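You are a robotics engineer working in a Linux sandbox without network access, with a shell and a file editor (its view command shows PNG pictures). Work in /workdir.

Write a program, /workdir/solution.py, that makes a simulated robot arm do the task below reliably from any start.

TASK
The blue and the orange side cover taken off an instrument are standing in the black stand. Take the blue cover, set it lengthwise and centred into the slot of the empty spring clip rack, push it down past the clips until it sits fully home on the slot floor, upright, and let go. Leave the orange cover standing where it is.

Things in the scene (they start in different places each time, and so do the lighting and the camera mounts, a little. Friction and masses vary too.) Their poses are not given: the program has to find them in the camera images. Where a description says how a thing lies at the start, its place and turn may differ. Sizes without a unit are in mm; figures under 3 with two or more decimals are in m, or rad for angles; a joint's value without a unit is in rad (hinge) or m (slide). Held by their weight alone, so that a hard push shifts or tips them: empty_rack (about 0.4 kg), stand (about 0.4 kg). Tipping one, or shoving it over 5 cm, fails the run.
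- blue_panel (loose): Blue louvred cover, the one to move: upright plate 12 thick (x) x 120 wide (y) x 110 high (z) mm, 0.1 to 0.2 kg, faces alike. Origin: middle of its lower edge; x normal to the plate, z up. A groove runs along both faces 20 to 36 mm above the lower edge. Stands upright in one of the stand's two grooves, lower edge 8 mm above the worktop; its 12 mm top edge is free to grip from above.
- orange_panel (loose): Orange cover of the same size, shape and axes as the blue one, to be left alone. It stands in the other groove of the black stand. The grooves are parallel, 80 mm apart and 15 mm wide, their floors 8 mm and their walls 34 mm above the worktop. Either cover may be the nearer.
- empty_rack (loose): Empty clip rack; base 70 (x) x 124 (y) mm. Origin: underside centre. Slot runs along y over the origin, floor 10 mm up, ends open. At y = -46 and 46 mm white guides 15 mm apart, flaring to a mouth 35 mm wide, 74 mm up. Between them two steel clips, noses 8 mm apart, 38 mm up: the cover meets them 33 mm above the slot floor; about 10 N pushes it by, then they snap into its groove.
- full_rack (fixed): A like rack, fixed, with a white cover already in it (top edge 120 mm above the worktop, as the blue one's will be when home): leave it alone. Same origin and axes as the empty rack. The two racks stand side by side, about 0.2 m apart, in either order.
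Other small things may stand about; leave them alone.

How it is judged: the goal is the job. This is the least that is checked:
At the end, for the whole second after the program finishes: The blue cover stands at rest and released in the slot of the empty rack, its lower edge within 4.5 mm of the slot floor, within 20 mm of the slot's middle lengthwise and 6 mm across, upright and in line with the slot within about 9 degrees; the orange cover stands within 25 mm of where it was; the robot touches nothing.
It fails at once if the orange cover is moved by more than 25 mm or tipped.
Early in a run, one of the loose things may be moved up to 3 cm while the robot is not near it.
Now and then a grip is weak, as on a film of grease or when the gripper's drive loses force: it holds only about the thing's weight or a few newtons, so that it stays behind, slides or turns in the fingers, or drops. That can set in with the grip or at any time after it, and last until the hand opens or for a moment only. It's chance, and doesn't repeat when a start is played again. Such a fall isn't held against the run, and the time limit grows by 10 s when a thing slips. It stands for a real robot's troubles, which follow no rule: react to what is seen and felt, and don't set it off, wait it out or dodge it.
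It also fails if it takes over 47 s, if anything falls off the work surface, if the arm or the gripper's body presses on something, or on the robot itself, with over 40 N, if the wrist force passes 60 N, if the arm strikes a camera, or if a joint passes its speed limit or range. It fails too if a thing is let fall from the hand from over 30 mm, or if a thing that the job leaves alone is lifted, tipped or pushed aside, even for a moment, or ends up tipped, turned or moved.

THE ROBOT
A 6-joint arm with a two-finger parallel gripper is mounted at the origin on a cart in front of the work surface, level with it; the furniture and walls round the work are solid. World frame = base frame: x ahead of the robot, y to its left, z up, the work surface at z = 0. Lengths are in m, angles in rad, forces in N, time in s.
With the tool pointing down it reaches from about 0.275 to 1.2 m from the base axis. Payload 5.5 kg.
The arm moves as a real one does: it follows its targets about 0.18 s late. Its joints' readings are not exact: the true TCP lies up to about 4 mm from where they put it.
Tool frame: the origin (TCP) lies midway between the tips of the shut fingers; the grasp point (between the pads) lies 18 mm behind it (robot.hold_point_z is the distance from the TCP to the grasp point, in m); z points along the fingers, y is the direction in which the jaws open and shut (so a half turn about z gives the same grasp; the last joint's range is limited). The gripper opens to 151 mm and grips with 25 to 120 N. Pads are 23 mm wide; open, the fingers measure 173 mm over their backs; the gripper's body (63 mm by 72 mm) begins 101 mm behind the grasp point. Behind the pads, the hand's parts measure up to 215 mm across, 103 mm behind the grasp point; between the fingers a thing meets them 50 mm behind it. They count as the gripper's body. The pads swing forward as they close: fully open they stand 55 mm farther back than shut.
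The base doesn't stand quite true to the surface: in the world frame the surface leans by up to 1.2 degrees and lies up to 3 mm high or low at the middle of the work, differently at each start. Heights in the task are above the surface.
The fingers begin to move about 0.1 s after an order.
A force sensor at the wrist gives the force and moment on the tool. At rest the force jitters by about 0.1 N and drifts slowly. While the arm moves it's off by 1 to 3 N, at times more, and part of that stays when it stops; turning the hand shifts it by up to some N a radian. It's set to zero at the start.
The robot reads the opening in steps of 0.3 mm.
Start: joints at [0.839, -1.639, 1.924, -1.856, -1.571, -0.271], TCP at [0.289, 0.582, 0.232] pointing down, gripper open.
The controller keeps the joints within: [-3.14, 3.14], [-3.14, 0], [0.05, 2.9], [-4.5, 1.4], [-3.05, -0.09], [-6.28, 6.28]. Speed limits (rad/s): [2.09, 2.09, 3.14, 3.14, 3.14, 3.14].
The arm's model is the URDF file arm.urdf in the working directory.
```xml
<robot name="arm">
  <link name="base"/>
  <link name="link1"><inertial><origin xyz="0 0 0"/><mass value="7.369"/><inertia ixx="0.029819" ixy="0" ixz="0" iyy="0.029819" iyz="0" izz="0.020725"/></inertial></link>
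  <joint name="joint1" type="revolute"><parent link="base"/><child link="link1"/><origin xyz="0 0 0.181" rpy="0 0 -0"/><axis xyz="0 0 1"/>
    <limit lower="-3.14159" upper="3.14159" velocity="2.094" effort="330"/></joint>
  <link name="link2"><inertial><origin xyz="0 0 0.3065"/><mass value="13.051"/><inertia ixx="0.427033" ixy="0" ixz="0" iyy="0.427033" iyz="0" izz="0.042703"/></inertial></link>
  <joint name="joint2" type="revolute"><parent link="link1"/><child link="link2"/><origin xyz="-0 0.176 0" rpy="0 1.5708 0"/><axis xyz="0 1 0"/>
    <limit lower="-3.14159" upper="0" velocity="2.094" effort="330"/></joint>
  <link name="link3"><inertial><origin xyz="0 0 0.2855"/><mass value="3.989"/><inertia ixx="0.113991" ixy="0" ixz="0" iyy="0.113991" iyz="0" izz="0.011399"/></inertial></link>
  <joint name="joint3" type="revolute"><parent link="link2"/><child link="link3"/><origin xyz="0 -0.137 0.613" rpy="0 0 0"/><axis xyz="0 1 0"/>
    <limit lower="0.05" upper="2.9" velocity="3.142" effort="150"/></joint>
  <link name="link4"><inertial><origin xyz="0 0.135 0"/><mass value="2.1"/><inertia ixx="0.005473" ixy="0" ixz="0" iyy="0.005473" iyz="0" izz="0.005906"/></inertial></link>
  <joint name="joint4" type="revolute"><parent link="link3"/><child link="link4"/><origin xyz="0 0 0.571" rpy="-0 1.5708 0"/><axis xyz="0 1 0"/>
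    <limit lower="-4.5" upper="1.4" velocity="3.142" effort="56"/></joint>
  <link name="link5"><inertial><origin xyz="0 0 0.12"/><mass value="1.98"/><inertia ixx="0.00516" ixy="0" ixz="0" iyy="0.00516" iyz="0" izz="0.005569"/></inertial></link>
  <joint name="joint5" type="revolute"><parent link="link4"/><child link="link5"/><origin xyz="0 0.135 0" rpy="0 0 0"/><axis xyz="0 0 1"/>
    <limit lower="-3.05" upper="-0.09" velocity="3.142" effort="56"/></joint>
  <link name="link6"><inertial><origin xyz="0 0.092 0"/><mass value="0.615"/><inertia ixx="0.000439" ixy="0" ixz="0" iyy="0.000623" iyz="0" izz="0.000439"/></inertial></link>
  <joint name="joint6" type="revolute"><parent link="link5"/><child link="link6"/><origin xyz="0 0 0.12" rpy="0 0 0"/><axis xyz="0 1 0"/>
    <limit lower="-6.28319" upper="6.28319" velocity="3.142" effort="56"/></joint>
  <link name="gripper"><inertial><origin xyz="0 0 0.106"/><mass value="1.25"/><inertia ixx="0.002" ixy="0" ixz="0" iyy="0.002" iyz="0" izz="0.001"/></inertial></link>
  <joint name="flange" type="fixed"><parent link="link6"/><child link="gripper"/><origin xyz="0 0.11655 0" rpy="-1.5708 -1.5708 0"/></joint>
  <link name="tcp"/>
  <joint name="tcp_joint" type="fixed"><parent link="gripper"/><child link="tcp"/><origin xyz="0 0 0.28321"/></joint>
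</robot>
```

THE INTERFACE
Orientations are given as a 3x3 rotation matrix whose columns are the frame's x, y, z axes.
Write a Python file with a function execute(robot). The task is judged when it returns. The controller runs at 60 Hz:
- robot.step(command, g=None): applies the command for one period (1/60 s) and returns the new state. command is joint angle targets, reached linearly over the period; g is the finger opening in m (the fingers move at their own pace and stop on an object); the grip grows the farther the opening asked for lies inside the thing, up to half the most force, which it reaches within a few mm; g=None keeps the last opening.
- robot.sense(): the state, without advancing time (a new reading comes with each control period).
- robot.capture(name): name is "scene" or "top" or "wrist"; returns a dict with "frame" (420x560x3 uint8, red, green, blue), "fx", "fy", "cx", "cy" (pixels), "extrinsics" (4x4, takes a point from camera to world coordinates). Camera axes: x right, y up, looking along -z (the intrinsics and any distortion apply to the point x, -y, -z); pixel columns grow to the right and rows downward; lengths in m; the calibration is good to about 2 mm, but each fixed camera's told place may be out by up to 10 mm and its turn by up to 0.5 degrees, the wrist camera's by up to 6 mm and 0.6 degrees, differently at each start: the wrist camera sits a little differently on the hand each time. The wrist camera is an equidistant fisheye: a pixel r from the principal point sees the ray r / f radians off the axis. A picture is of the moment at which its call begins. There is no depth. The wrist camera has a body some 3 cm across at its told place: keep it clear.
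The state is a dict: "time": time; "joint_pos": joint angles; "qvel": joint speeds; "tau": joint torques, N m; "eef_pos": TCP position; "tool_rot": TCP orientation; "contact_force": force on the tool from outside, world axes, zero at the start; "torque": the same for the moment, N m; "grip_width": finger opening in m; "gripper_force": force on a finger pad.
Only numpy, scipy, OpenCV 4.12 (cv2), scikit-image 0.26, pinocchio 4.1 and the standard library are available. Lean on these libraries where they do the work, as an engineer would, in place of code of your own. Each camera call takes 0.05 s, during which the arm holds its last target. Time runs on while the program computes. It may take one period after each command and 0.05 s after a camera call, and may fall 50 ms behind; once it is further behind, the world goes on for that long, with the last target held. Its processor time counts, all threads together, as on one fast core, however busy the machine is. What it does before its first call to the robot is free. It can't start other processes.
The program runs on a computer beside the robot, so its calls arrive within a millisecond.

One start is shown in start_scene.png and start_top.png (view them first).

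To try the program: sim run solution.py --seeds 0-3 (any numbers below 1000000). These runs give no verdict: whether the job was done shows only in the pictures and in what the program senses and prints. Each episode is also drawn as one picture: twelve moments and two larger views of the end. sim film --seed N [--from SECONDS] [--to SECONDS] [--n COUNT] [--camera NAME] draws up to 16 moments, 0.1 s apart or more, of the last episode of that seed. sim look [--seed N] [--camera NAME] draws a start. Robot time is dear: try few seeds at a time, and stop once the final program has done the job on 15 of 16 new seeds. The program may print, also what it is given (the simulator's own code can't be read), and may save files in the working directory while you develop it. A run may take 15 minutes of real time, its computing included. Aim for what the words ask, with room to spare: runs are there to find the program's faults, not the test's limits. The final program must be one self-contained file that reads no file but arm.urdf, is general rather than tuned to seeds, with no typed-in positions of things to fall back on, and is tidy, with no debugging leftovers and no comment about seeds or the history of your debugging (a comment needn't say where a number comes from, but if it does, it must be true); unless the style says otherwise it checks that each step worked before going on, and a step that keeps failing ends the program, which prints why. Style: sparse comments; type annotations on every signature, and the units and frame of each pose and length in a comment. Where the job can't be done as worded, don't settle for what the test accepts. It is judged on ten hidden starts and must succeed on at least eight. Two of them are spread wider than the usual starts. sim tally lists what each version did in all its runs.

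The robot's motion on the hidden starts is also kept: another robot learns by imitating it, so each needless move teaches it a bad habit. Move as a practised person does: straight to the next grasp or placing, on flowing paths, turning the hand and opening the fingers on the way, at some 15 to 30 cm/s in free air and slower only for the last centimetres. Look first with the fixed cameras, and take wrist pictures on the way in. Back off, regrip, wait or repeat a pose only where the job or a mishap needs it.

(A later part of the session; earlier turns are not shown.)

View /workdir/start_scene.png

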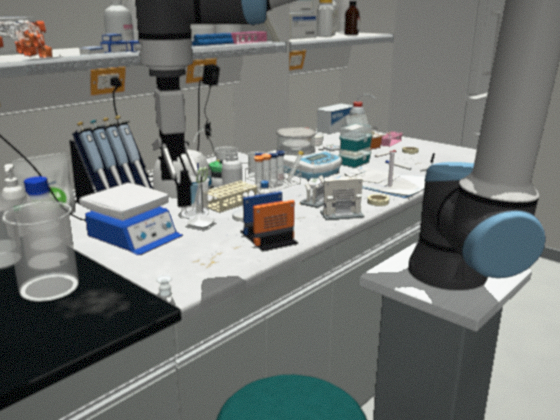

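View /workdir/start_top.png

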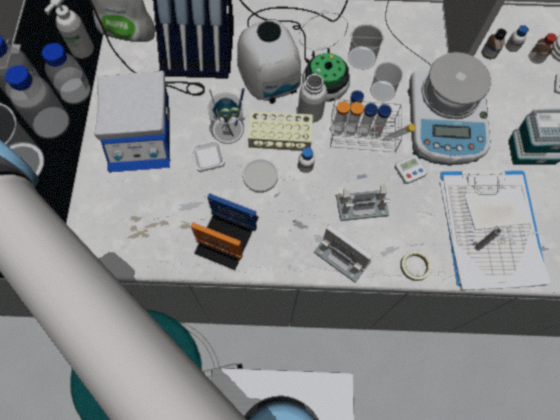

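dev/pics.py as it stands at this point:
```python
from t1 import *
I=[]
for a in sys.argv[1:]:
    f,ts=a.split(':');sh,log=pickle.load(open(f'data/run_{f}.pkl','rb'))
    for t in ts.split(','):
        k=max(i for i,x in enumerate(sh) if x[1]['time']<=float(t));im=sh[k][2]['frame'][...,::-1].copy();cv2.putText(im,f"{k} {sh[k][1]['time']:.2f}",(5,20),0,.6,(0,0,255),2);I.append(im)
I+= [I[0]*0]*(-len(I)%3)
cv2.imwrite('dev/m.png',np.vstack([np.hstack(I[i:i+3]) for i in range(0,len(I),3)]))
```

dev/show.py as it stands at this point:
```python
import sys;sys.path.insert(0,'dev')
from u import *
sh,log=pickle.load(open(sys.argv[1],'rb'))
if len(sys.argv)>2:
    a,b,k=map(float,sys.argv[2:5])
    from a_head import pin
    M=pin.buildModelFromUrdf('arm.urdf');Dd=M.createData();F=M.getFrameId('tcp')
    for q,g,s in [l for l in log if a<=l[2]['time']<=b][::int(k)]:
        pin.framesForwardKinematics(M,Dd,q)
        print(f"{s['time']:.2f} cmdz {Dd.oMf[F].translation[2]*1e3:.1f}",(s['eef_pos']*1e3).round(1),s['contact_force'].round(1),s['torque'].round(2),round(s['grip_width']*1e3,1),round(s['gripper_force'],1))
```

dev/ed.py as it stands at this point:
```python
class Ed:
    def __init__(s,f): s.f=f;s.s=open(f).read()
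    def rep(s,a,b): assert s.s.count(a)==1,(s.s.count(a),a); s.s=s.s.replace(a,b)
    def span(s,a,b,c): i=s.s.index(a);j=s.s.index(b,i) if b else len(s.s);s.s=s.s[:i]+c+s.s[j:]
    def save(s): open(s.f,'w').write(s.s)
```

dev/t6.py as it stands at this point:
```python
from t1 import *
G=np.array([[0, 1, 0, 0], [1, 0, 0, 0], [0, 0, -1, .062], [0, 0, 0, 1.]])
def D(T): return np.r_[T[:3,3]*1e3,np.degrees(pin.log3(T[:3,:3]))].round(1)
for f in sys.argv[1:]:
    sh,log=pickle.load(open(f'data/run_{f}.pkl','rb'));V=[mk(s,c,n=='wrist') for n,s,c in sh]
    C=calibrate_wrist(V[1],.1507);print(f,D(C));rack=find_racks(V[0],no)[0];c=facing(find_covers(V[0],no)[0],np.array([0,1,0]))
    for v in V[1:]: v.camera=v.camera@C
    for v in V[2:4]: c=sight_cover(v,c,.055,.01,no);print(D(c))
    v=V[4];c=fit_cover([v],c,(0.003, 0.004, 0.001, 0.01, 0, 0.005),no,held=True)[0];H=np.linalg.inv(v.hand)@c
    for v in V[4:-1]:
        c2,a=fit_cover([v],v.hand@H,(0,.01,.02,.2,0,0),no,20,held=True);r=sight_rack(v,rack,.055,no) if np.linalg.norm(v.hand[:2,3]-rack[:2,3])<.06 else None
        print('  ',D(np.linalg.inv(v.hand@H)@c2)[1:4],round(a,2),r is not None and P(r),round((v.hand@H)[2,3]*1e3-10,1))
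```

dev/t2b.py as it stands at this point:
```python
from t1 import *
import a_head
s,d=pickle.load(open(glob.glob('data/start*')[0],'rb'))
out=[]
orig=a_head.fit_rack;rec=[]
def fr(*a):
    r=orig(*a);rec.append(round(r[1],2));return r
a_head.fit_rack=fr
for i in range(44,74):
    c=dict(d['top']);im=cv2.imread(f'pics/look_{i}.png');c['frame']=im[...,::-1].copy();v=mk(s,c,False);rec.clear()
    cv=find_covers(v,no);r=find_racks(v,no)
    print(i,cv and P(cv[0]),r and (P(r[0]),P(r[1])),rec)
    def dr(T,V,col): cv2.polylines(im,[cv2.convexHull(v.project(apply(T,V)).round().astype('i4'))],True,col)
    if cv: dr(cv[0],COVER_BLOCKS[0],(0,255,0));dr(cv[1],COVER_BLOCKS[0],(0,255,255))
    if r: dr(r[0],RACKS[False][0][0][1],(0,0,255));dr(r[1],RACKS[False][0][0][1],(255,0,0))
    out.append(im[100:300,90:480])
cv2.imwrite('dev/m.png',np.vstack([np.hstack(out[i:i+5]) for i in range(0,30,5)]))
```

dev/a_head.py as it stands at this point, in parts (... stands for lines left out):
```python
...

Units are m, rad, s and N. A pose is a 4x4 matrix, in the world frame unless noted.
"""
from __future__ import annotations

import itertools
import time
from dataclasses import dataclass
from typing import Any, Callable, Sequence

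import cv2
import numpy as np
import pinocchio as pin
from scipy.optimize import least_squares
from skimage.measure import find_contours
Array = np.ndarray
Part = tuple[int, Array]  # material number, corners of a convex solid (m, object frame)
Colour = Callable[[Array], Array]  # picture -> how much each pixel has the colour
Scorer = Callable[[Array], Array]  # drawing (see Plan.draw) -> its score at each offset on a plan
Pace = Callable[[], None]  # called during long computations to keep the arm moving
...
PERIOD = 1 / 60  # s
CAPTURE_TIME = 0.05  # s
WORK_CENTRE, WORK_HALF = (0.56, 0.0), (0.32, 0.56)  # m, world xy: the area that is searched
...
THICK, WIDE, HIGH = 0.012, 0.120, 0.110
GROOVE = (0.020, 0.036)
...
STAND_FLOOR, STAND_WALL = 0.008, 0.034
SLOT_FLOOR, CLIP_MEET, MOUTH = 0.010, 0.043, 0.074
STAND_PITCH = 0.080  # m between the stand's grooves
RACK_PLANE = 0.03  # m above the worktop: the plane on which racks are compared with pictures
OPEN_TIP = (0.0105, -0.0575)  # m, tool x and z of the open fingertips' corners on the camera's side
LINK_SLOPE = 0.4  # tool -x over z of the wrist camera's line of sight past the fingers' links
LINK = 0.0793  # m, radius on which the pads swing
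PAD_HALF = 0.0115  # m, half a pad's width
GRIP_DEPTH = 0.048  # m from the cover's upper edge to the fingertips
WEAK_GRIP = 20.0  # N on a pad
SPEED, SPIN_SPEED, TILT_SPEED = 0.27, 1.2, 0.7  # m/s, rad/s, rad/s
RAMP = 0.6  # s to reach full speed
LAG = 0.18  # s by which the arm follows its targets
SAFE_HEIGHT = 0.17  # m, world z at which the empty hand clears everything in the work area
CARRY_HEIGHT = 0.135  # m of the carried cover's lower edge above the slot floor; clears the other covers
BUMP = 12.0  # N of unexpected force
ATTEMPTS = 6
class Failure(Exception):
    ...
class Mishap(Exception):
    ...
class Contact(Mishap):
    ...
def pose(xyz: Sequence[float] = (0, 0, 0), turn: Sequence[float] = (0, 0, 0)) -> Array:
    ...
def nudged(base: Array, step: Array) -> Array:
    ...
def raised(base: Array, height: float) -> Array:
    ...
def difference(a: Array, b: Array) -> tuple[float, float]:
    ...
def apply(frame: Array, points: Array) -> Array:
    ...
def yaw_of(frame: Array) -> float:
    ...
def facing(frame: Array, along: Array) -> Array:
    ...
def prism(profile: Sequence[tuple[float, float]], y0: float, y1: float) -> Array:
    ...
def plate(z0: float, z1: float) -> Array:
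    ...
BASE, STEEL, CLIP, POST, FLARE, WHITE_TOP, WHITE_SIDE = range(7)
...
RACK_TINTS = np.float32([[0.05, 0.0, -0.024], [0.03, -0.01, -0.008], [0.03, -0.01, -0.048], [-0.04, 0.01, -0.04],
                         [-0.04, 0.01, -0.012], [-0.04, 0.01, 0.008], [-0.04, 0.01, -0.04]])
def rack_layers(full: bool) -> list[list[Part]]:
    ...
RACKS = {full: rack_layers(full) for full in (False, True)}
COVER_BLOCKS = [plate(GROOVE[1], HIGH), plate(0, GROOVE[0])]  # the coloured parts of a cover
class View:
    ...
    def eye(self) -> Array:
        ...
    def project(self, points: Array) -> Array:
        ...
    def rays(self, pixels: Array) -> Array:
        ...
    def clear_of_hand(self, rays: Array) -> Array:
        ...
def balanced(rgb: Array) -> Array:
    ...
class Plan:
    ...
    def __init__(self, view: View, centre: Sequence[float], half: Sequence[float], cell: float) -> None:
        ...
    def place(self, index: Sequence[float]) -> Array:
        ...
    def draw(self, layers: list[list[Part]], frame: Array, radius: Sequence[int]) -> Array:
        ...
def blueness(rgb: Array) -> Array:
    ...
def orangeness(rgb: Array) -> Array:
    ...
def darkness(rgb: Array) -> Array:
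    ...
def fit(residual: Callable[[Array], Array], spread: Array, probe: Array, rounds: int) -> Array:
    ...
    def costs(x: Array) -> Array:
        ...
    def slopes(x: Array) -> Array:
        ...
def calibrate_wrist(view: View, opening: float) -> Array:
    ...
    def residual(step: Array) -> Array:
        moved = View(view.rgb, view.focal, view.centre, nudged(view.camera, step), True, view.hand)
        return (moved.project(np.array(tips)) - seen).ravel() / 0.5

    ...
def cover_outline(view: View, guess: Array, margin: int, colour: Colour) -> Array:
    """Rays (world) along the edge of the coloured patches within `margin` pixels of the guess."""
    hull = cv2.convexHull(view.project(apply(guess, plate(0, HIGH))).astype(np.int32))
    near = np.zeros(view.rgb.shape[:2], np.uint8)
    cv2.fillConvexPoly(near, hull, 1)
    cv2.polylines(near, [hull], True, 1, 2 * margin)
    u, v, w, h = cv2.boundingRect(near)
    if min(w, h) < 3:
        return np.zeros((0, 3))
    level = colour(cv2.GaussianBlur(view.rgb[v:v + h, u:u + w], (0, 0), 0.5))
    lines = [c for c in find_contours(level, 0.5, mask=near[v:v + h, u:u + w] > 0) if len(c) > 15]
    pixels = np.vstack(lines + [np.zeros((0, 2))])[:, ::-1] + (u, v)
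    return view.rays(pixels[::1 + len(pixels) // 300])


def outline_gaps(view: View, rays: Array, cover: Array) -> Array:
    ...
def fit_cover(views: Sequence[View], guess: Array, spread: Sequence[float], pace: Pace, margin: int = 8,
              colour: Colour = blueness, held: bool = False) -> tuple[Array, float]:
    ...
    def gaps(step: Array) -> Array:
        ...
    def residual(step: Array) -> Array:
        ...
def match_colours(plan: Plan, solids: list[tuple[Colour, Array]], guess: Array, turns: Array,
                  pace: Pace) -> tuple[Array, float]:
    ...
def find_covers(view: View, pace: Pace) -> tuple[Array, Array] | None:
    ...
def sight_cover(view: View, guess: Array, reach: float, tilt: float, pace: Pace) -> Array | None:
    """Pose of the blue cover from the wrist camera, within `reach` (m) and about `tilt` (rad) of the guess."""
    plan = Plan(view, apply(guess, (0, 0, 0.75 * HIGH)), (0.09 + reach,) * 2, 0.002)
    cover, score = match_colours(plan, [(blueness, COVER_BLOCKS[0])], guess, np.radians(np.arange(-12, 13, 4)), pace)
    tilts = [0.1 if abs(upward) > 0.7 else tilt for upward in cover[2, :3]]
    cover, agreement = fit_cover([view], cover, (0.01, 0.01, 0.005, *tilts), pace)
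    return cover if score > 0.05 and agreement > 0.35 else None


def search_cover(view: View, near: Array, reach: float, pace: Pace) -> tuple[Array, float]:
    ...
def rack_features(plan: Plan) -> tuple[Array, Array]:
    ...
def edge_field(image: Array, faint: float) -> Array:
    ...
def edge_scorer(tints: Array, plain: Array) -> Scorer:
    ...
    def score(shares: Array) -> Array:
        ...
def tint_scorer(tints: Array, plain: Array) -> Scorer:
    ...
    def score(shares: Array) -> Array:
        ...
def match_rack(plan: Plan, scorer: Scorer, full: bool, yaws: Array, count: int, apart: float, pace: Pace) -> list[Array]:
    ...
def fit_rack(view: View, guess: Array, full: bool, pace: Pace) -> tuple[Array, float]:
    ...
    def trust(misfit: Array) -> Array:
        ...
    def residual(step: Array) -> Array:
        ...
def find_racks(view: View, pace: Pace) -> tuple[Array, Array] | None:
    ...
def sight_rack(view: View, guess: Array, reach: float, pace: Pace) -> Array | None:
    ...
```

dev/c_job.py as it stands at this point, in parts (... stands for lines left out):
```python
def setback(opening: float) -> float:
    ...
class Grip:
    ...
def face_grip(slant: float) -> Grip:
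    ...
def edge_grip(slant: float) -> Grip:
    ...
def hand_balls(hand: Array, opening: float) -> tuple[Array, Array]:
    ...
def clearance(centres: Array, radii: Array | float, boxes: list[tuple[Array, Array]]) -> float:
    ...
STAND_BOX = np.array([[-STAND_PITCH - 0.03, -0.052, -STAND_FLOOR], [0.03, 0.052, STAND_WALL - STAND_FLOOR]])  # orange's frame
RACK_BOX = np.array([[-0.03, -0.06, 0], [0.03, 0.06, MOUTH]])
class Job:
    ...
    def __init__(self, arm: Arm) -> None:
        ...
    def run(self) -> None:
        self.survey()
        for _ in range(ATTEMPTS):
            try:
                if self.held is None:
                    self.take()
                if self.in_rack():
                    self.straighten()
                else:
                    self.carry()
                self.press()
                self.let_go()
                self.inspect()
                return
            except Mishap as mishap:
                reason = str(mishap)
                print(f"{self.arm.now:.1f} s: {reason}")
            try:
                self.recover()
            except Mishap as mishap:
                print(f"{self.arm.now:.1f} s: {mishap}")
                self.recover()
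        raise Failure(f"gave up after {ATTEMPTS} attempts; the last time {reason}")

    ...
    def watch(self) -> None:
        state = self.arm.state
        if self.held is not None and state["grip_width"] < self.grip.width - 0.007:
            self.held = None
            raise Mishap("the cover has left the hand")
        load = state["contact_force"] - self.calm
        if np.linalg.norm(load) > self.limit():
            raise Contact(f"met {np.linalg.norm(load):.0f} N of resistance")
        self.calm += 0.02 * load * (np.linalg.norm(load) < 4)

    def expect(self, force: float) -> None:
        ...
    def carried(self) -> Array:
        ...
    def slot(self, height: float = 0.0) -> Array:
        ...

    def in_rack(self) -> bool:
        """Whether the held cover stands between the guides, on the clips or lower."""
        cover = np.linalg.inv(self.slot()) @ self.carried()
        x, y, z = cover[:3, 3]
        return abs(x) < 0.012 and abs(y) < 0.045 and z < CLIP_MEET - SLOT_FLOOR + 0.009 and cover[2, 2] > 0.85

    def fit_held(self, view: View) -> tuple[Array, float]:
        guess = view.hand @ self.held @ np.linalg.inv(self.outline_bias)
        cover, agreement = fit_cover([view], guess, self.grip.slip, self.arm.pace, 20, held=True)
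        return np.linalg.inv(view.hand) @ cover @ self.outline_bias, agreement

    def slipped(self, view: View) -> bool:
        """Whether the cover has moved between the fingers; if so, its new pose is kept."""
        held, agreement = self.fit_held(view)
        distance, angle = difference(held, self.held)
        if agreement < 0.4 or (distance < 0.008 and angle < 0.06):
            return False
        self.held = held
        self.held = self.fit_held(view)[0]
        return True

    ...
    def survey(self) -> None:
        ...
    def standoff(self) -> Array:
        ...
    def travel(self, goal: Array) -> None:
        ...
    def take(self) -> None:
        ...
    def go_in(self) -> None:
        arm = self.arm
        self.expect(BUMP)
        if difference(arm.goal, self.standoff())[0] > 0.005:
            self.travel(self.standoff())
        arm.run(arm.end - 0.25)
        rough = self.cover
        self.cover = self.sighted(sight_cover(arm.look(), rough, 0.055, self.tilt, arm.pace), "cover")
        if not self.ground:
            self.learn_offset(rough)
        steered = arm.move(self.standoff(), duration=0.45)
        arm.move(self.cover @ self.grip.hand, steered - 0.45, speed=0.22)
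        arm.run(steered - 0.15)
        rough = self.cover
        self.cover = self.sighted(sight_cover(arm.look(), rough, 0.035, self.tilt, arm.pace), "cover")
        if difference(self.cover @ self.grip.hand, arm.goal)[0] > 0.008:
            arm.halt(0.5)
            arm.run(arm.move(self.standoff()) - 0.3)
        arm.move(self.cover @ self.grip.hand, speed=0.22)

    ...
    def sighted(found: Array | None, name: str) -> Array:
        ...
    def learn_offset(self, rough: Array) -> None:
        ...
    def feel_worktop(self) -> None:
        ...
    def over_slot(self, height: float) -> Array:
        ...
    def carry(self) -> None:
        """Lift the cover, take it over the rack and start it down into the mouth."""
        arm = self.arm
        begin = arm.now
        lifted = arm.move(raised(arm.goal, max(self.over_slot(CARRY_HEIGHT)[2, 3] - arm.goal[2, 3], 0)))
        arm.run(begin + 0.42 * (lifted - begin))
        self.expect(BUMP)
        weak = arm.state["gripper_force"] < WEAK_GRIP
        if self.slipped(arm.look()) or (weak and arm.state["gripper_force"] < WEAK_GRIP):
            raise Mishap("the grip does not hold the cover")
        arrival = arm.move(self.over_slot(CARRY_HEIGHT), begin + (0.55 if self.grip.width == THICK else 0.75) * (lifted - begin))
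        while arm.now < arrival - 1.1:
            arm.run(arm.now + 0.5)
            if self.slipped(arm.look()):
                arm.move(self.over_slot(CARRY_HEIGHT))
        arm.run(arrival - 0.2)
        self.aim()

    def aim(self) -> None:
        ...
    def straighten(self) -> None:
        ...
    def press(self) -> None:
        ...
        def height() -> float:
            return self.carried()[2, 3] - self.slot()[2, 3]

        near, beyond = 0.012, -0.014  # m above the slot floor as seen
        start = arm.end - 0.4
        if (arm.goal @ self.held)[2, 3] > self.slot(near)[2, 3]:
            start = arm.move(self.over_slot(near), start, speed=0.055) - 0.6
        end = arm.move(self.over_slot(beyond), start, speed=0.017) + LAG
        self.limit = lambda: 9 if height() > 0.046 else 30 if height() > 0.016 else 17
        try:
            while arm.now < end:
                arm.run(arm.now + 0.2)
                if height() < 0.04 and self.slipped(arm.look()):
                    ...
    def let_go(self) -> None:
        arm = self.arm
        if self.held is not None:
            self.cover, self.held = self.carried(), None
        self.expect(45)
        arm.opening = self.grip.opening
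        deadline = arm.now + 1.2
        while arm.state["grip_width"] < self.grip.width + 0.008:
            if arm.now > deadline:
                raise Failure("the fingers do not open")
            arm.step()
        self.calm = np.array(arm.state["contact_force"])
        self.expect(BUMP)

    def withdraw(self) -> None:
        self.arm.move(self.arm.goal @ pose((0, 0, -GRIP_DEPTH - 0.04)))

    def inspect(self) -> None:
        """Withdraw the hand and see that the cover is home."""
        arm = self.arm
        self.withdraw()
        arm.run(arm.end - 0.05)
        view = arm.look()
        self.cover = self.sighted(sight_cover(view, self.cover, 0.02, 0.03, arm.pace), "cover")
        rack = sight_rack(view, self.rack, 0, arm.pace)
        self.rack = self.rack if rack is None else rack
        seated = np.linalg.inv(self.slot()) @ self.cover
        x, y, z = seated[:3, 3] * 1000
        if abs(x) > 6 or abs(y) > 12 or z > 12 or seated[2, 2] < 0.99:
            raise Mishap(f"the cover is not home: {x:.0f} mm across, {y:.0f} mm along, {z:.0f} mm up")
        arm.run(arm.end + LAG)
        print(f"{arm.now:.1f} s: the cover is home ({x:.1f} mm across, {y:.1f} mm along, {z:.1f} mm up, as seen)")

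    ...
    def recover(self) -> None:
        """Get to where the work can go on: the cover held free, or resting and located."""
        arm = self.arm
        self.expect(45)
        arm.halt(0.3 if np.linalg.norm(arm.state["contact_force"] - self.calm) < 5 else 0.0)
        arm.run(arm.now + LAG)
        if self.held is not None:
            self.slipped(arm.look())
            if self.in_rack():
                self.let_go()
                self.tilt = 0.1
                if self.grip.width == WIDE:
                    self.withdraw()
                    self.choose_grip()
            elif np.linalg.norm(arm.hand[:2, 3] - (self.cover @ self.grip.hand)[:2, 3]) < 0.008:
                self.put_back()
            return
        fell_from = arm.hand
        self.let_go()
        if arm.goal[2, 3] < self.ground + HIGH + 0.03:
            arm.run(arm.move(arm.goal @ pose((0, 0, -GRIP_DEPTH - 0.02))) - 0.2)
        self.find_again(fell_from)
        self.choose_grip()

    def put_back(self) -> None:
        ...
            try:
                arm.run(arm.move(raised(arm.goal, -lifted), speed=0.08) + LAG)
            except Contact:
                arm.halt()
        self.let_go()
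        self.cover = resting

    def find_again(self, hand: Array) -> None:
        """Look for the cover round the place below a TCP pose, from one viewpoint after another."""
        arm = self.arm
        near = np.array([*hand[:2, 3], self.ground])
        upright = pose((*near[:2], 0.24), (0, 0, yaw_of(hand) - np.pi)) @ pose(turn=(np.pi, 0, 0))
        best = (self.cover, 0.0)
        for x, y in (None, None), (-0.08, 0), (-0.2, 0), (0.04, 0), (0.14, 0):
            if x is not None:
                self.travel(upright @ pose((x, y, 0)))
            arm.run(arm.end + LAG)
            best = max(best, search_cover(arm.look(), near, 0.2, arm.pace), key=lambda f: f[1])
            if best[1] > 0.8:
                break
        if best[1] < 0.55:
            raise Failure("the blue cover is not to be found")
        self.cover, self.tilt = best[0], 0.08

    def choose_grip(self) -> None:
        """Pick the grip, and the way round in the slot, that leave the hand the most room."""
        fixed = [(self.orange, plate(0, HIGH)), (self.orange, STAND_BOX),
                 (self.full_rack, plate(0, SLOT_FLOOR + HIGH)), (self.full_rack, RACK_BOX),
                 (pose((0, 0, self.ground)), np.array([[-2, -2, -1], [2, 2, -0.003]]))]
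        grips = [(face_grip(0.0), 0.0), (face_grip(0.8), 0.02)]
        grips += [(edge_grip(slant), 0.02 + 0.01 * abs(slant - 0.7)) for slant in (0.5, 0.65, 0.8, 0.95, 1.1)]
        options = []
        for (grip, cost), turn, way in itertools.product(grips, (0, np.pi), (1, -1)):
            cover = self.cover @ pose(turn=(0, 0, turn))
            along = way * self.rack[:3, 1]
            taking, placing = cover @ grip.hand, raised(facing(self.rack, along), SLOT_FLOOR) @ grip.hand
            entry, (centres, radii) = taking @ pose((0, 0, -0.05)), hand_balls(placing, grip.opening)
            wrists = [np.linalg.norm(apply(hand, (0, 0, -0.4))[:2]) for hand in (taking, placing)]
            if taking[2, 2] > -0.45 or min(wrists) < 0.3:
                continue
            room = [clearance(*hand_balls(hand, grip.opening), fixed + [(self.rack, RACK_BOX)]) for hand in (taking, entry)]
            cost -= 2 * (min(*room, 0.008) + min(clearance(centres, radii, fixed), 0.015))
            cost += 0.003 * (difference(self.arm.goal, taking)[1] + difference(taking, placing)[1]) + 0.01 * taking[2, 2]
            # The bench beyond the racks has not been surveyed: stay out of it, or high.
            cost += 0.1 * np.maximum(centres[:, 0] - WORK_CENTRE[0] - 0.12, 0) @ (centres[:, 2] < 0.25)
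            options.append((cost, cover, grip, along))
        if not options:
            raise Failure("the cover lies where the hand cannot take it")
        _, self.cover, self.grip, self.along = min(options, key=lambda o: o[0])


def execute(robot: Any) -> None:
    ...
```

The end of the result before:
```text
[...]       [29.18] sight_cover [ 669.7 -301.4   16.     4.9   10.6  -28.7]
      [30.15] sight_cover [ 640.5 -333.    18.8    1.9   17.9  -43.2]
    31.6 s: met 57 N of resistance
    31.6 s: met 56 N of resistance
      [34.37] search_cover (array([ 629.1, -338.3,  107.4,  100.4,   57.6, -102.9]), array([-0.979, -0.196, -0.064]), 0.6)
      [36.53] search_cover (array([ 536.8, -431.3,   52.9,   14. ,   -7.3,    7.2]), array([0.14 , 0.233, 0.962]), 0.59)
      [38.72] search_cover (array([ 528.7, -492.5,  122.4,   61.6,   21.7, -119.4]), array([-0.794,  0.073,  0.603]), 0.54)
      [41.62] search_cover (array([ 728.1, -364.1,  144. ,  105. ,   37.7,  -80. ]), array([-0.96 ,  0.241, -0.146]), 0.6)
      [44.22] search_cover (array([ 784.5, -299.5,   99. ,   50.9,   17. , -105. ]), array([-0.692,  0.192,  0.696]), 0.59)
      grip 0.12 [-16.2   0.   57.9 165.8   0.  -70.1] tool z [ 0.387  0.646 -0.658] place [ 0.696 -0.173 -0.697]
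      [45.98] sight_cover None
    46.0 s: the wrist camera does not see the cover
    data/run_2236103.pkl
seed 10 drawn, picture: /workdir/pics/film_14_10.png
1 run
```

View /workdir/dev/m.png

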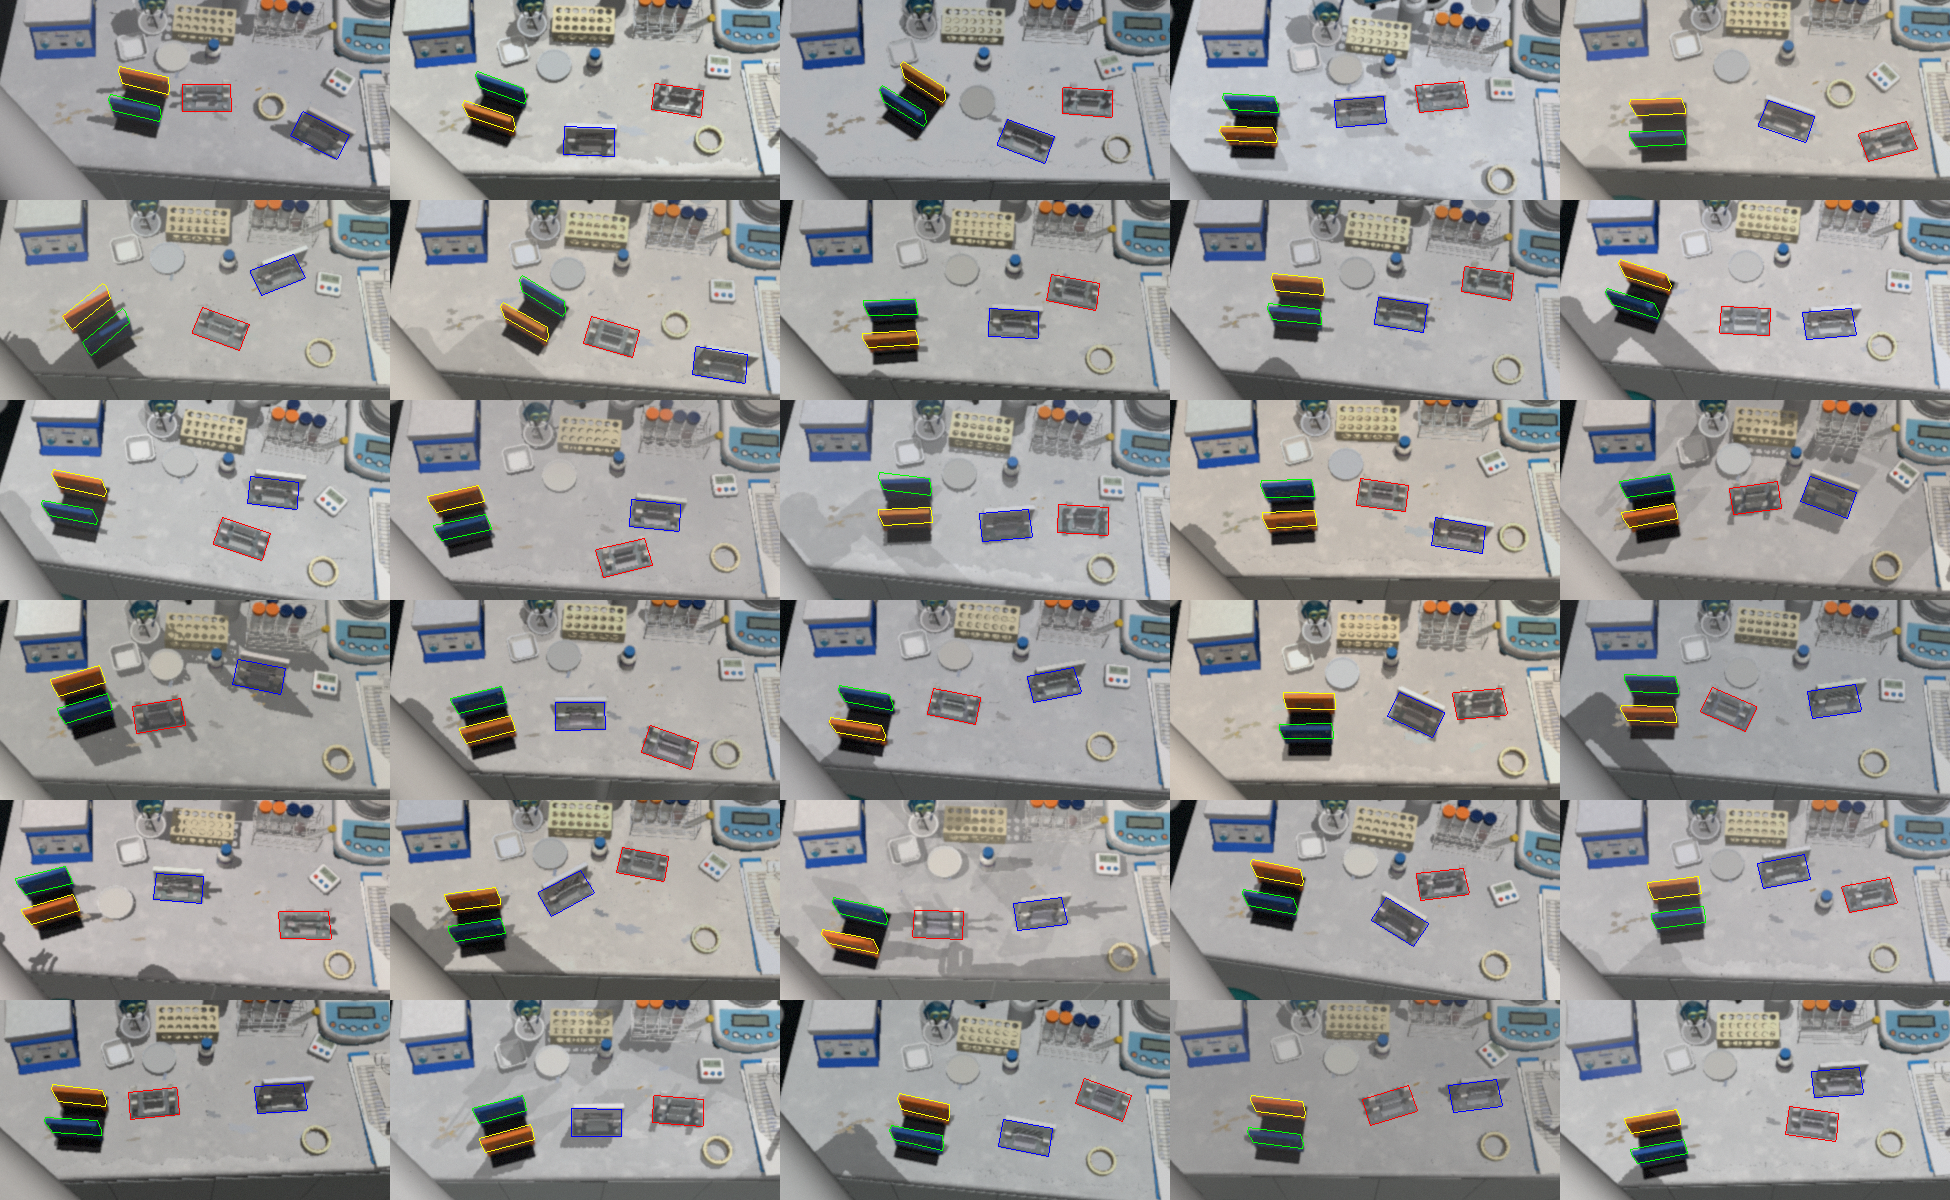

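```bash
cd /workdir; python3 dev/pics.py 2236103:7.5,9.43,16.5,25.55,29.18,30.15,34.3 2234816:9.4,11.9;  python3 dev/show.py data/run_2233945.pkl 4.6 5.3 2;python3 dev/show.py data/run_2236103.pkl 31.3 31.9 2
```

View /workdir/dev/m.png

```text
4.65 cmdz 203.8 [420.6 274.1 197.9] [ 2.   0.2 -0.3] [0.02 0.01 0.05] 9.8 59.3
4.68 cmdz 203.8 [422.8 269.  199.6] [ 2.7  0.9 -0.4] [ 0.06 -0.16  0.02] 9.8 60.1
4.72 cmdz 203.8 [425.  263.7 200.8] [ 0.8  0.9 -1.4] [0.25 0.12 0.03] 9.8 60.1
4.75 cmdz 203.8 [427.6 257.5 201.7] [ 1.9  1.4 -1.8] [0.2  0.05 0.05] 11.2 21.6
4.78 cmdz 203.8 [430.5 250.8 202.4] [ 1.9  1.2 -2. ] [0.13 0.09 0.04] 11.5 14.6
4.82 cmdz 203.8 [433.5 243.6 202.8] [ 2.   1.3 -1.3] [0.12 0.07 0.03] 11.5 12.9
4.85 cmdz 203.8 [436.7 236.1 203.1] [2.4 0.6 0.2] [0.1  0.04 0.02] 11.5 12.7
4.88 cmdz 203.8 [439.9 228.4 203.3] [ 2.5  0.5 -0.8] [0.07 0.04 0.04] 11.5 12.5
4.92 cmdz 203.8 [443.3 220.6 203.4] [ 1.7  1.  -2.1] [-0.11 -0.02  0.02] 9.8 58.0
4.95 cmdz 203.8 [446.7 212.5 203.5] [ 1.1  0.9 -1.7] [0.01 0.03 0.04] 9.8 64.7
4.98 cmdz 203.8 [450.1 204.4 203.5] [ 0.8 -0.2 -1.4] [0.   0.01 0.03] 9.8 64.7
5.02 cmdz 203.8 [453.6 196.3 203.6] [ 1.3 -1.1 -1.4] [0.02 0.   0.03] 9.8 64.7
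5.05 cmdz 203.8 [457.  188.1 203.7] [ 1.  -0.1 -1.1] [0.02 0.   0.02] 9.8 64.7
5.08 cmdz 203.8 [460.5 179.9 203.7] [ 0.5 -0.3 -1.8] [-0.    0.01  0.03] 9.8 64.7
5.12 cmdz 203.8 [463.9 171.6 203.7] [ 1.   0.5 -1.6] [-0.02  0.03  0.02] 9.8 64.7
5.15 cmdz 203.8 [467.4 163.4 203.7] [ 1.9 -1.3 -1.6] [0.01 0.03 0.03] 9.8 64.7
5.23 cmdz 203.8 [476.4 142.2 203.7] [ 2.5 -2.2 -1.6] [-0.41 -0.16  0.03] 9.8 64.7
5.27 cmdz 203.8 [479.7 134.2 203.7] [ 0.5  1.7 -2. ] [0.17 0.14 0.04] 9.8 64.7
5.30 cmdz 203.8 [483.1 126.3 203.7] [ 0.7  0.1 -1.7] [0.06 0.05 0.02] 9.8 64.7
31.30 cmdz 165.1 [ 686.6 -356.7  182.3] [ 0.2  0.3 -3.9] [-0.97 -1.27  0.01] 117.1 90.8
31.33 cmdz 159.6 [ 685.9 -356.5  179.8] [ 0.3  0.1 -3.2] [-0.97 -1.3  -0.01] 117.1 90.8
31.37 cmdz 153.6 [ 685.  -356.2  176.6] [ 1.3  1.1 -4.1] [-0.94 -1.29  0.02] 117.1 90.8
31.40 cmdz 147.4 [ 683.9 -355.8  172.9] [ 0.1  0.2 -3.9] [-0.96 -1.29 -0.01] 117.1 90.8
31.43 cmdz 140.9 [ 682.7 -355.2  168.7] [ 0.6  0.1 -4.2] [-0.94 -1.29  0.02] 117.1 90.8
31.47 cmdz 134.3 [ 681.4 -354.6  164. ] [-0.1  0.5 -4.2] [-0.93 -1.3  -0.  ] 117.1 90.8
31.50 cmdz 127.7 [ 679.9 -353.9  158.8] [-0.8 -0.4 -4.6] [-0.95 -1.3  -0.02] 117.1 90.8
31.53 cmdz 121.2 [ 678.4 -353.1  153.3] [-0.6 -1.1 -1.7] [-0.78 -1.03  0.18] 117.1 91.0
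31.57 cmdz 115.0 [ 676.8 -352.2  147.5] [-0.9  1.2  8.6] [-1.68 -0.43 -0.28] 117.1 91.9
31.60 cmdz 134.8 [ 675.7 -353.2  142.9] [ -4.9 -21.2  51.6] [-6.56  4.45  1.77] 117.1 93.3
31.63 cmdz 142.9 [ 675.2 -353.4  138.6] [ 5.1 -1.8  2.6] [-0.7  -2.47 -0.08] 117.1 90.8
31.67 cmdz 142.9 [ 673.4 -351.1  133.7] [  0.2   5.6 -12.7] [ 0.18 -2.07 -0.4 ] 117.1 91.5
31.70 cmdz 142.9 [ 672.1 -349.8  132.2] [ -1.8   3.2 -11.6] [-0.48 -1.14 -0.09] 117.1 93.2
31.73 cmdz 142.9 [ 672.2 -350.2  133.3] [-2.2  0.3 -7.9] [-1.38 -0.46  0.24] 117.1 93.5
31.77 cmdz 142.9 [ 672.9 -351.   135.4] [-2.3 -1.6 -6.8] [-2.02 -0.43  0.37] 117.1 94.2
31.80 cmdz 142.9 [ 673.6 -351.7  137.3] [-1.3 -2.  -3.8] [-1.49 -0.47  0.3 ] 117.1 93.9
31.83 cmdz 143.0 [ 674.3 -352.1  138.9] [0.1 0.7 0.4] [-0.58 -0.89  0.02] 117.1 94.7
31.87 cmdz 143.4 [ 674.9 -352.5  140.1] [-0.2 -0.5 -1.3] [-0.9  -0.68  0.09] 117.1 93.8
31.90 cmdz 144.2 [ 675.2 -352.7  141. ] [ 0.4  0.4 -0.8] [-0.44 -1.1  -0.05] 117.1 93.4
```

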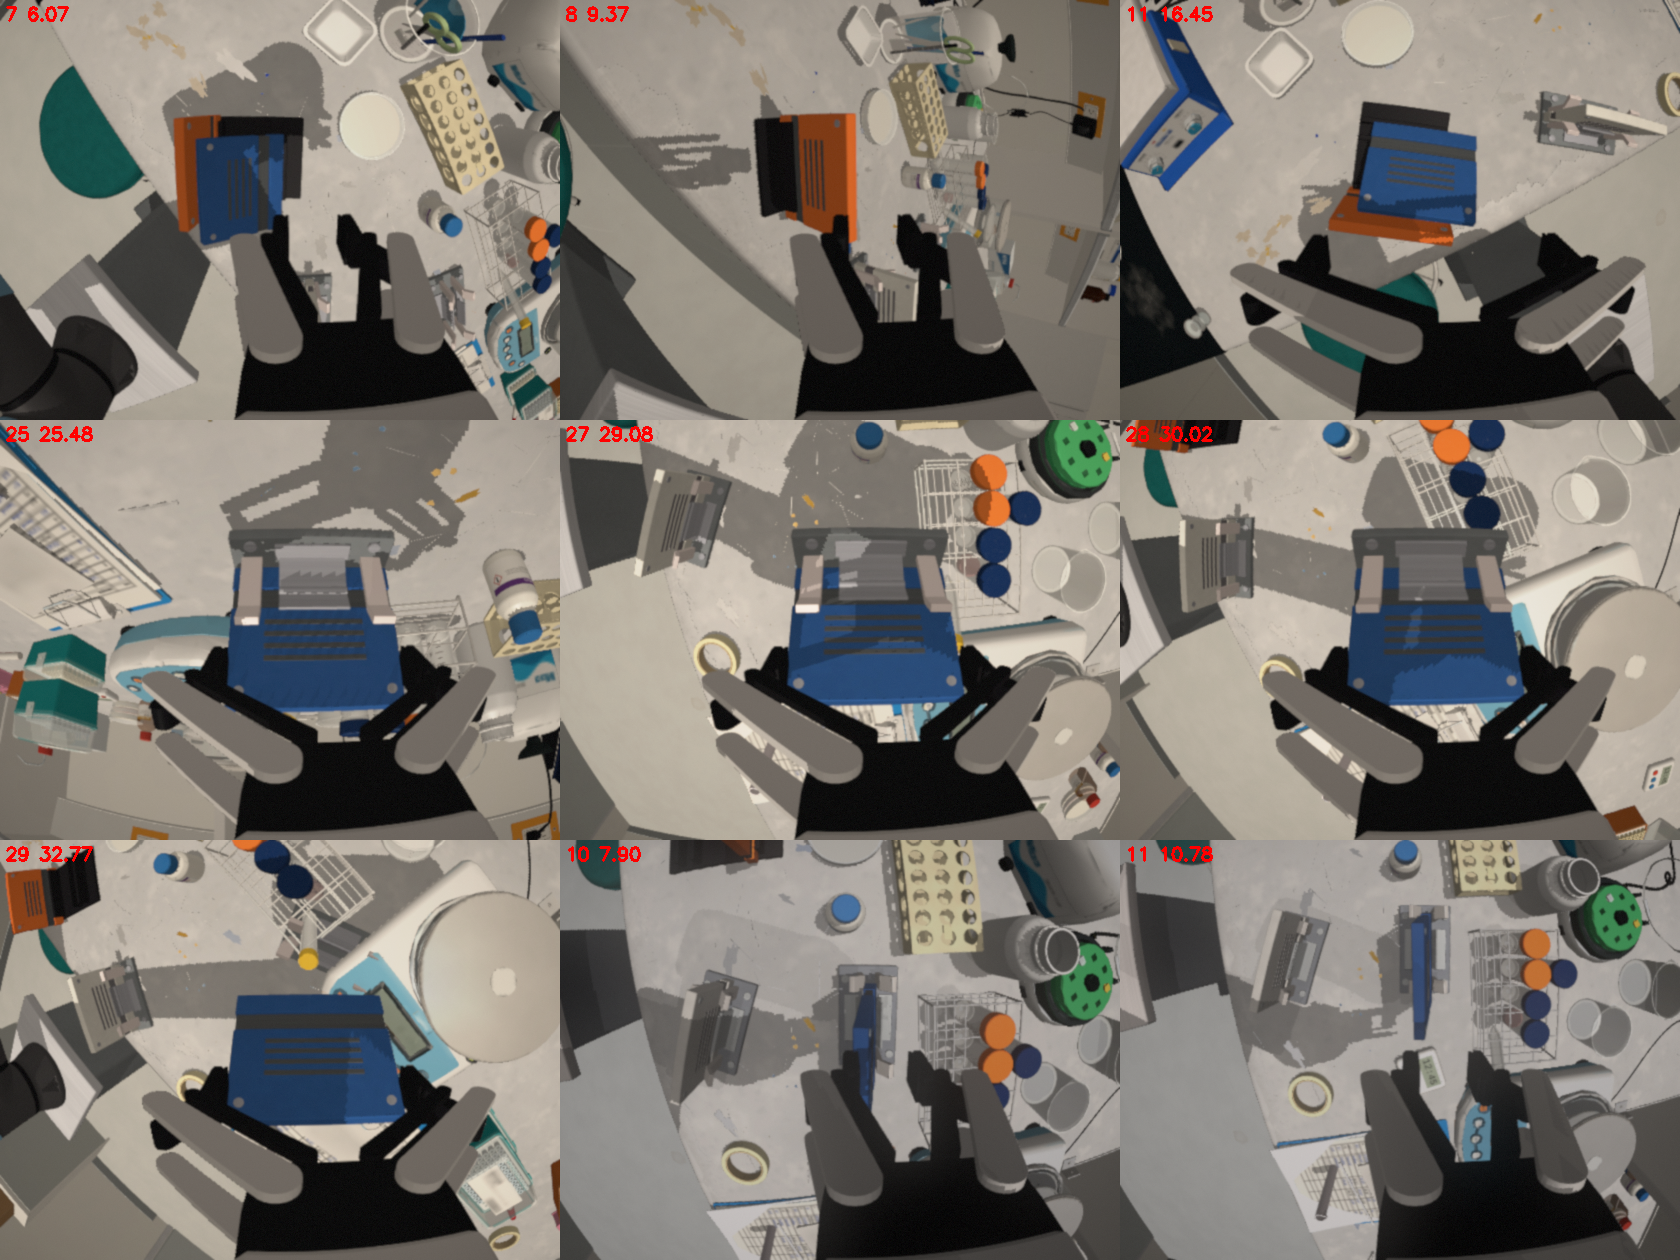

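```bash
cd /workdir; python3 - <<'E'
import sys;sys.path.insert(0,'dev')
from ed import Ed
e=Ed('dev/a_head.py')
e.rep("from dataclasses import dataclass","from dataclasses import dataclass, replace")
e.rep("View(view.rgb, view.focal, view.centre, nudged(view.camera, step), True, view.hand)","replace(view, camera=nudged(view.camera, step))")
e.rep('''    level = colour(cv2.GaussianBlur(view.rgb[v:v + h, u:u + w], (0, 0), 0.5))
''','''    rgb = cv2.GaussianBlur(view.rgb[v:v + h, u:u + w].astype(np.float32), (0, 0), 0.5)
    coloured, box = (colour(rgb) > 0.5).astype(np.uint8), np.ones((5, 5))
    # The edge lies where the colour is half as strong as just inside it, whatever the background.
    strength = np.abs(rgb[..., 2] - rgb[..., 0])
    level = np.maximum(coloured * strength / (cv2.dilate(strength, box) + 1), cv2.erode(coloured, box))
    level = np.where(coloured, level, 0.45 * strength / (cv2.dilate(strength, box) + 1) * (cv2.dilate(coloured, box) > 0))
''')
e.span("    level = np.maximum(coloured","    lines = ",'''    level = np.maximum(strength / (cv2.dilate(strength, box) + 1), cv2.erode(coloured, box))
    level = np.where(coloured, level, np.minimum(level, 0.45))
''')
e.span("    plan = Plan(view, apply(guess, (0, 0, 0.75","    tilts = ",'''    into = np.linalg.inv(view.hand @ pose(turn=(np.pi, 0, 0)))  # to a frame in which the hand points down
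    local = replace(view, camera=into @ view.camera, hand=into @ view.hand)
    plan = Plan(local, apply(into @ guess, (0, 0, 0.75 * HIGH)), (0.09 + reach,) * 2, 0.002)
    cover, score = match_colours(plan, [(blueness, COVER_BLOCKS[0])], into @ guess, np.radians(np.arange(-16, 17, 4)), pace)
    cover = np.linalg.inv(into) @ cover
''')
e.save()
e=Ed('dev/c_job.py')
e.rep('''            self.held = None
            raise Mishap("the cover has left''','''            self.cover, self.held = self.carried(), None
            raise Mishap("the cover has left''')
e.rep("distance < 0.008 and angle < 0.06","distance < 0.007 and angle < 0.12")
e.rep("if height() < 0.04 and self.slipped","if height() < 0.06 and self.slipped")
e.rep('''        if self.slipped(arm.look()) or (weak and arm.state["gripper_force"] < WEAK_GRIP):
''','''        if (self.slipped(arm.look()) or weak) and self.above_rest():
''')
e.rep('''elif np.linalg.norm(arm.hand[:2, 3] - (self.cover @ self.grip.hand)[:2, 3]) < 0.008:''','elif self.above_rest():')
e.rep('''    def fit_held(''','''    def above_rest(self) -> bool:
        """Whether the hand is still straight above where it took the cover."""
        return bool(np.linalg.norm(self.arm.hand[:2, 3] - (self.cover @ self.grip.hand)[:2, 3]) < 0.008)

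    def fit_held(''')
e.rep('''        self.arm.move(self.arm.goal @ pose((0, 0, -GRIP_DEPTH - 0.04)))
''','''        """Draw the open fingers straight back, clear of the cover."""
        self.arm.run(self.arm.move(self.arm.goal @ pose((0, 0, -GRIP_DEPTH - 0.04))) - 0.05)
''')
e.rep('''        self.withdraw()
        arm.run(arm.end - 0.05)
''','''        self.withdraw()
''')
e.span("        fell_from = ","        self.choose_grip()\n\n    def put_back",'''        self.let_go()
        if arm.goal[2, 3] < self.ground + HIGH + 0.03:
            self.withdraw()
        self.find_again()
''')
e.span("    def find_again","        best = (self",'''    def find_again(self) -> None:
        """Look for the cover round where it was last, from one viewpoint after another."""
        arm = self.arm
        near = np.append(apply(self.cover, (0, 0, HIGH / 2))[:2], self.ground)
        upright = pose((*near[:2], 0.24), (0, 0, yaw_of(arm.hand) - np.pi)) @ pose(turn=(np.pi, 0, 0))
''')
e.rep('''        for x, y in (None, None), (-0.08, 0), (-0.2, 0), (0.04, 0), (0.14, 0):
            if x is not None:
                self.travel(upright @ pose((x, y, 0)))
''','''        for shift in (None, -0.08, -0.2, 0.08):  # m along tool x
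            if shift is not None:
                self.travel(upright @ pose((shift, 0, 0)))
''')
e.rep("if best[1] < 0.55:","if best[1] < 0.65:")
e.rep('''        rough = self.cover
        self.cover = self.sighted(sight_cover(arm.look(), rough, 0.055''','''        if abs(arm.state["grip_width"] - self.grip.opening) > 0.02 and arm.state["gripper_force"] > 5:
            raise Failure("something is between the fingers")
        rough, speed = self.cover, 0.1 if self.tilt else 0.22
        self.cover = self.sighted(sight_cover(arm.look(), rough, 0.055''')
e.s=e.s.replace("speed=0.22)","speed=speed)")
e.rep('''        rough = self.cover
        self.cover = self.sighted(sight_cover(arm.look(), rough, 0.035''','''        self.cover = self.sighted(sight_cover(arm.look(), self.cover, 0.035''')
e.rep("entry, (centres, radii) = taking @ pose((0, 0, -0.05)), hand_balls(placing, grip.opening)","centres, radii = hand_balls(placing, grip.opening)")
e.rep('''            room = [clearance(*hand_balls(hand, grip.opening), fixed + [(self.rack, RACK_BOX)]) for hand in (taking, entry)]
            cost -= 2 * (min(*room, 0.008)''','''            room = [clearance(*hand_balls(taking @ pose((0, 0, -back)), grip.opening), fixed + [(self.rack, RACK_BOX)])
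                    for back in np.arange(0, 0.12, 0.015)]
            cost -= 4 * (min(*room, 0.008)''')
e.rep('''        if not options:''','''            arm.pace()
        if not options:''')
e.rep('''the most room."""
''','''the most room."""
        arm = self.arm
''')
e.rep("difference(self.arm.goal, taking)","difference(arm.goal, taking)")
e.save()
E
export OMP_NUM_THREADS=1 OPENBLAS_NUM_THREADS=1; python3 dev/t6.py 2226846 2226911 2233945 2229303| cut -c1-60; python3 dev/t2b.py | cut -c1-36 | paste - - - -
```

```text
2226846 [ 3.   1.1 -5.3  0.  -0.   0.4]
[508.6 384.8   3.1  -0.3   0.9  31.5]
[509.2 383.7  -0.2  -0.3   1.2  31.5]
   [ 0.2 -1.2  0.3] 0.9 False -10.7
   [ 0.4 -2.1  0.5] 0.83 False 10.2
   [ 0.3 -3.1  0.4] 0.77 False 118.4
   [-0.4 -3.7  0.5] 0.76 False 128.5
   [-0.3 -2.3  0.3] 0.78 [493.1  47.8  -8.3 -13.8] 128.4
   [ 0.2 -2.1  0.8] 0.78 [492.6  47.7  -7.  -14.2] 124.7
   [ 0.2 -2.7  0.9] 0.78 [492.4  48.4  -6.9 -14.4] 21.1
   [ 0.2 -2.8  0.9] 0.78 [492.5  48.3  -7.9 -14.5] 7.3
   [ 0.3 -3.5  0.9] 0.82 [492.4  48.3  -7.8 -14.3] -2.9
   [-0.3 -3.4  0.3] 0.83 [492.4  48.   -8.8 -14.4] -8.3
   [-1.  -1.2 -0.1] 0.86 [492.3  47.8  -9.  -14.2] -8.9
2226911 [ 0.3 -3.1  3.7 -0.1 -0.1 -0.2]
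[553.3 174.3   3.   -0.1  -0.  -14.6]
[551.5 175.1   2.3  -0.    0.7 -14.9]
   [-0.2  0.2 -0.3] 0.88 False -7.7
   [-0.1  0.  -0.2] 0.88 False 13.5
   [-0.1 -1.5  0. ] 0.88 False 122.3
   [-0.2 -1.2 -0. ] 0.89 False 130.6
   [-0.1 -1.4  0.1] 0.88 False 130.7
   [-0.1 -1.2 -0. ] 0.87 [ 645.9 -273.9   -2.5   19. ] 130.7
   [-0.1 -1.8  0.1] 0.88 [ 645.6 -272.8   -0.6   19.3] 129.0
   [ 0.1 -1.2  0.1] 0.88 [ 644.1 -272.6   -1.6   20. ] 26.8
   [ 0.1 -1.   0. ] 0.87 [ 643.7 -272.6   -0.3   19.5] 13.7
   [ 0.1 -1.1  0. ] 0.88 [ 643.7 -272.5   -0.7   19.5] 5.8
   [-0.1 -1.6  0. ] 0.87 [ 643.7 -272.5    0.1   19.5] 0.5
   [ 0.1 -1.2 -0. ] 0.85 [ 644.2 -272.5   -2.3   19.8] -4.0
   [ 0.1 -0.6  0. ] 0.87 [ 644.1 -272.5   -3.6   19.7] -4.8
2233945 [ 2.   0.3 -0.6  0.  -0.1  0. ]
[413.6 292.1  -0.5   0.   -0.7  18.6]
[412.5 294.1  -0.3   0.   -0.6  18.8]
   [-0.   1.  -0.1] 0.63 False -9.7
   [-0.1  0.8 -0.1] 0.67 False 9.0
   [ 0.4 -0.6  0.3] 0.66 False 117.0
   [-1.9 -6.3 -0.8] 0.87 False 127.9
   [-1.6 -5.5 -0.7] 0.88 False 128.1
   [-1.4 -4.9 -0.8] 0.88 [ 637.4 -182.5   -5.3  -10.1] 128.0
   [-1.4 -5.5 -0.7] 0.88 [ 637.3 -181.4   -5.4   -9.5] 126.1
   [  2.5 -32.5  -0.1] 0.66 [ 635.3 -180.6   -5.5   -9.3] 20
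   [  2.8 -28.2  -0. ] 0.66 [ 635.3 -180.7   -6.3   -9.4] 16
2229303 [-0.   0.8 -0.1  0.   0.  -0. ]
[465.2 354.6   8.2   0.    0.6  -3.8]
[463.3 355.5   8.7   0.1   1.2  -4. ]
   [-0.1  1.5 -0.2] 0.57 False -0.7
   [-0.1  1.6 -0.2] 0.58 False 18.0
   [0.3 0.7 0.2] 0.81 False 124.2
   [-0.5 -0.3  0.1] 0.89 False 134.3
   [-0.3 -0.8  0.2] 0.89 False 134.2
   [-0.1  0.1  0. ] 0.88 [ 538.1 -130.8   -1.1  -17.8] 134.1
   [-0.3 -1.1  0.1] 0.89 [ 538.2 -130.3    1.8  -17.6] 132.0
   [0.1 0.8 0.3] 0.88 [ 537.1 -129.8    0.7  -17.7] 27.9
   [0.2 0.9 0.3] 0.88 [ 536.9 -129.5    2.1  -17.9] 14.9
   [0.2 0.8 0.2] 0.88 [ 536.8 -129.6    0.9  -18.1] 6.5
   [0.  0.4 0.2] 0.89 [ 537.3 -129.9   -1.3  -17.5] 1.2
   [-0.3  3.4 -0.2] 0.78 [ 537.1 -130.    -1.9  -17.4] -2.9
44 [503.  180.3   8.  -13. ] (array(	45 [555.1 244.    8.  160.1] (array(	46 [506.9 208.8   8.  -32.5] (array(	47 [511.  310.3   8.  177.4] (array(
48 [427.  261.6   8.   -1. ] (array(	49 [439.6 241.9   8.   46.6] (array(	50 [538.  140.5   8.  149.4] (array(	51 [ 503.6  238.5    8.  -178.4] (ar
52 [488.5 203.4   8.   -4.2] (array(	53 [508.2 331.6   8.  -17.6] (array(	54 [484.1 334.7   8.   -9.7] (array(	55 [445.8 323.8   8.   16.6] (array(
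56 [565.5 210.2   8.  174.5] (array(	57 [ 550.4  222.7    8.  -174.7] (ar	58 [ 555.1  298.3    8.  -167.5] (ar	59 [493.1 299.7   8.   20.6] (array(
60 [ 518.7  290.5    8.  -163.5] (ar	61 [524.  299.6   8.  170. ] (array(	62 [445.5 169.6   8.    1.7] (array(	63 [564.8 293.2   8.  176.7] (array(
64 [ 561.4  402.3    8.  -159. ] (ar	65 [443.2 286.8   8.   10.8] (array(	66 [489.8 310.    8.  168.2] (array(	67 [515.4 265.6   8.  -10. ] (array(
68 [476.6 214.7   8.   10.1] (array(	69 [450.6 321.5   8.   -3.5] (array(	70 [ 497.3  237.1    8.  -161.4] (ar	71 [431.3 169.4   8.   -9.7] (array(
72 [423.1 239.5   8.   -3.8] (array(	73 [392.3 249.9   8.   12.9] (array(
```

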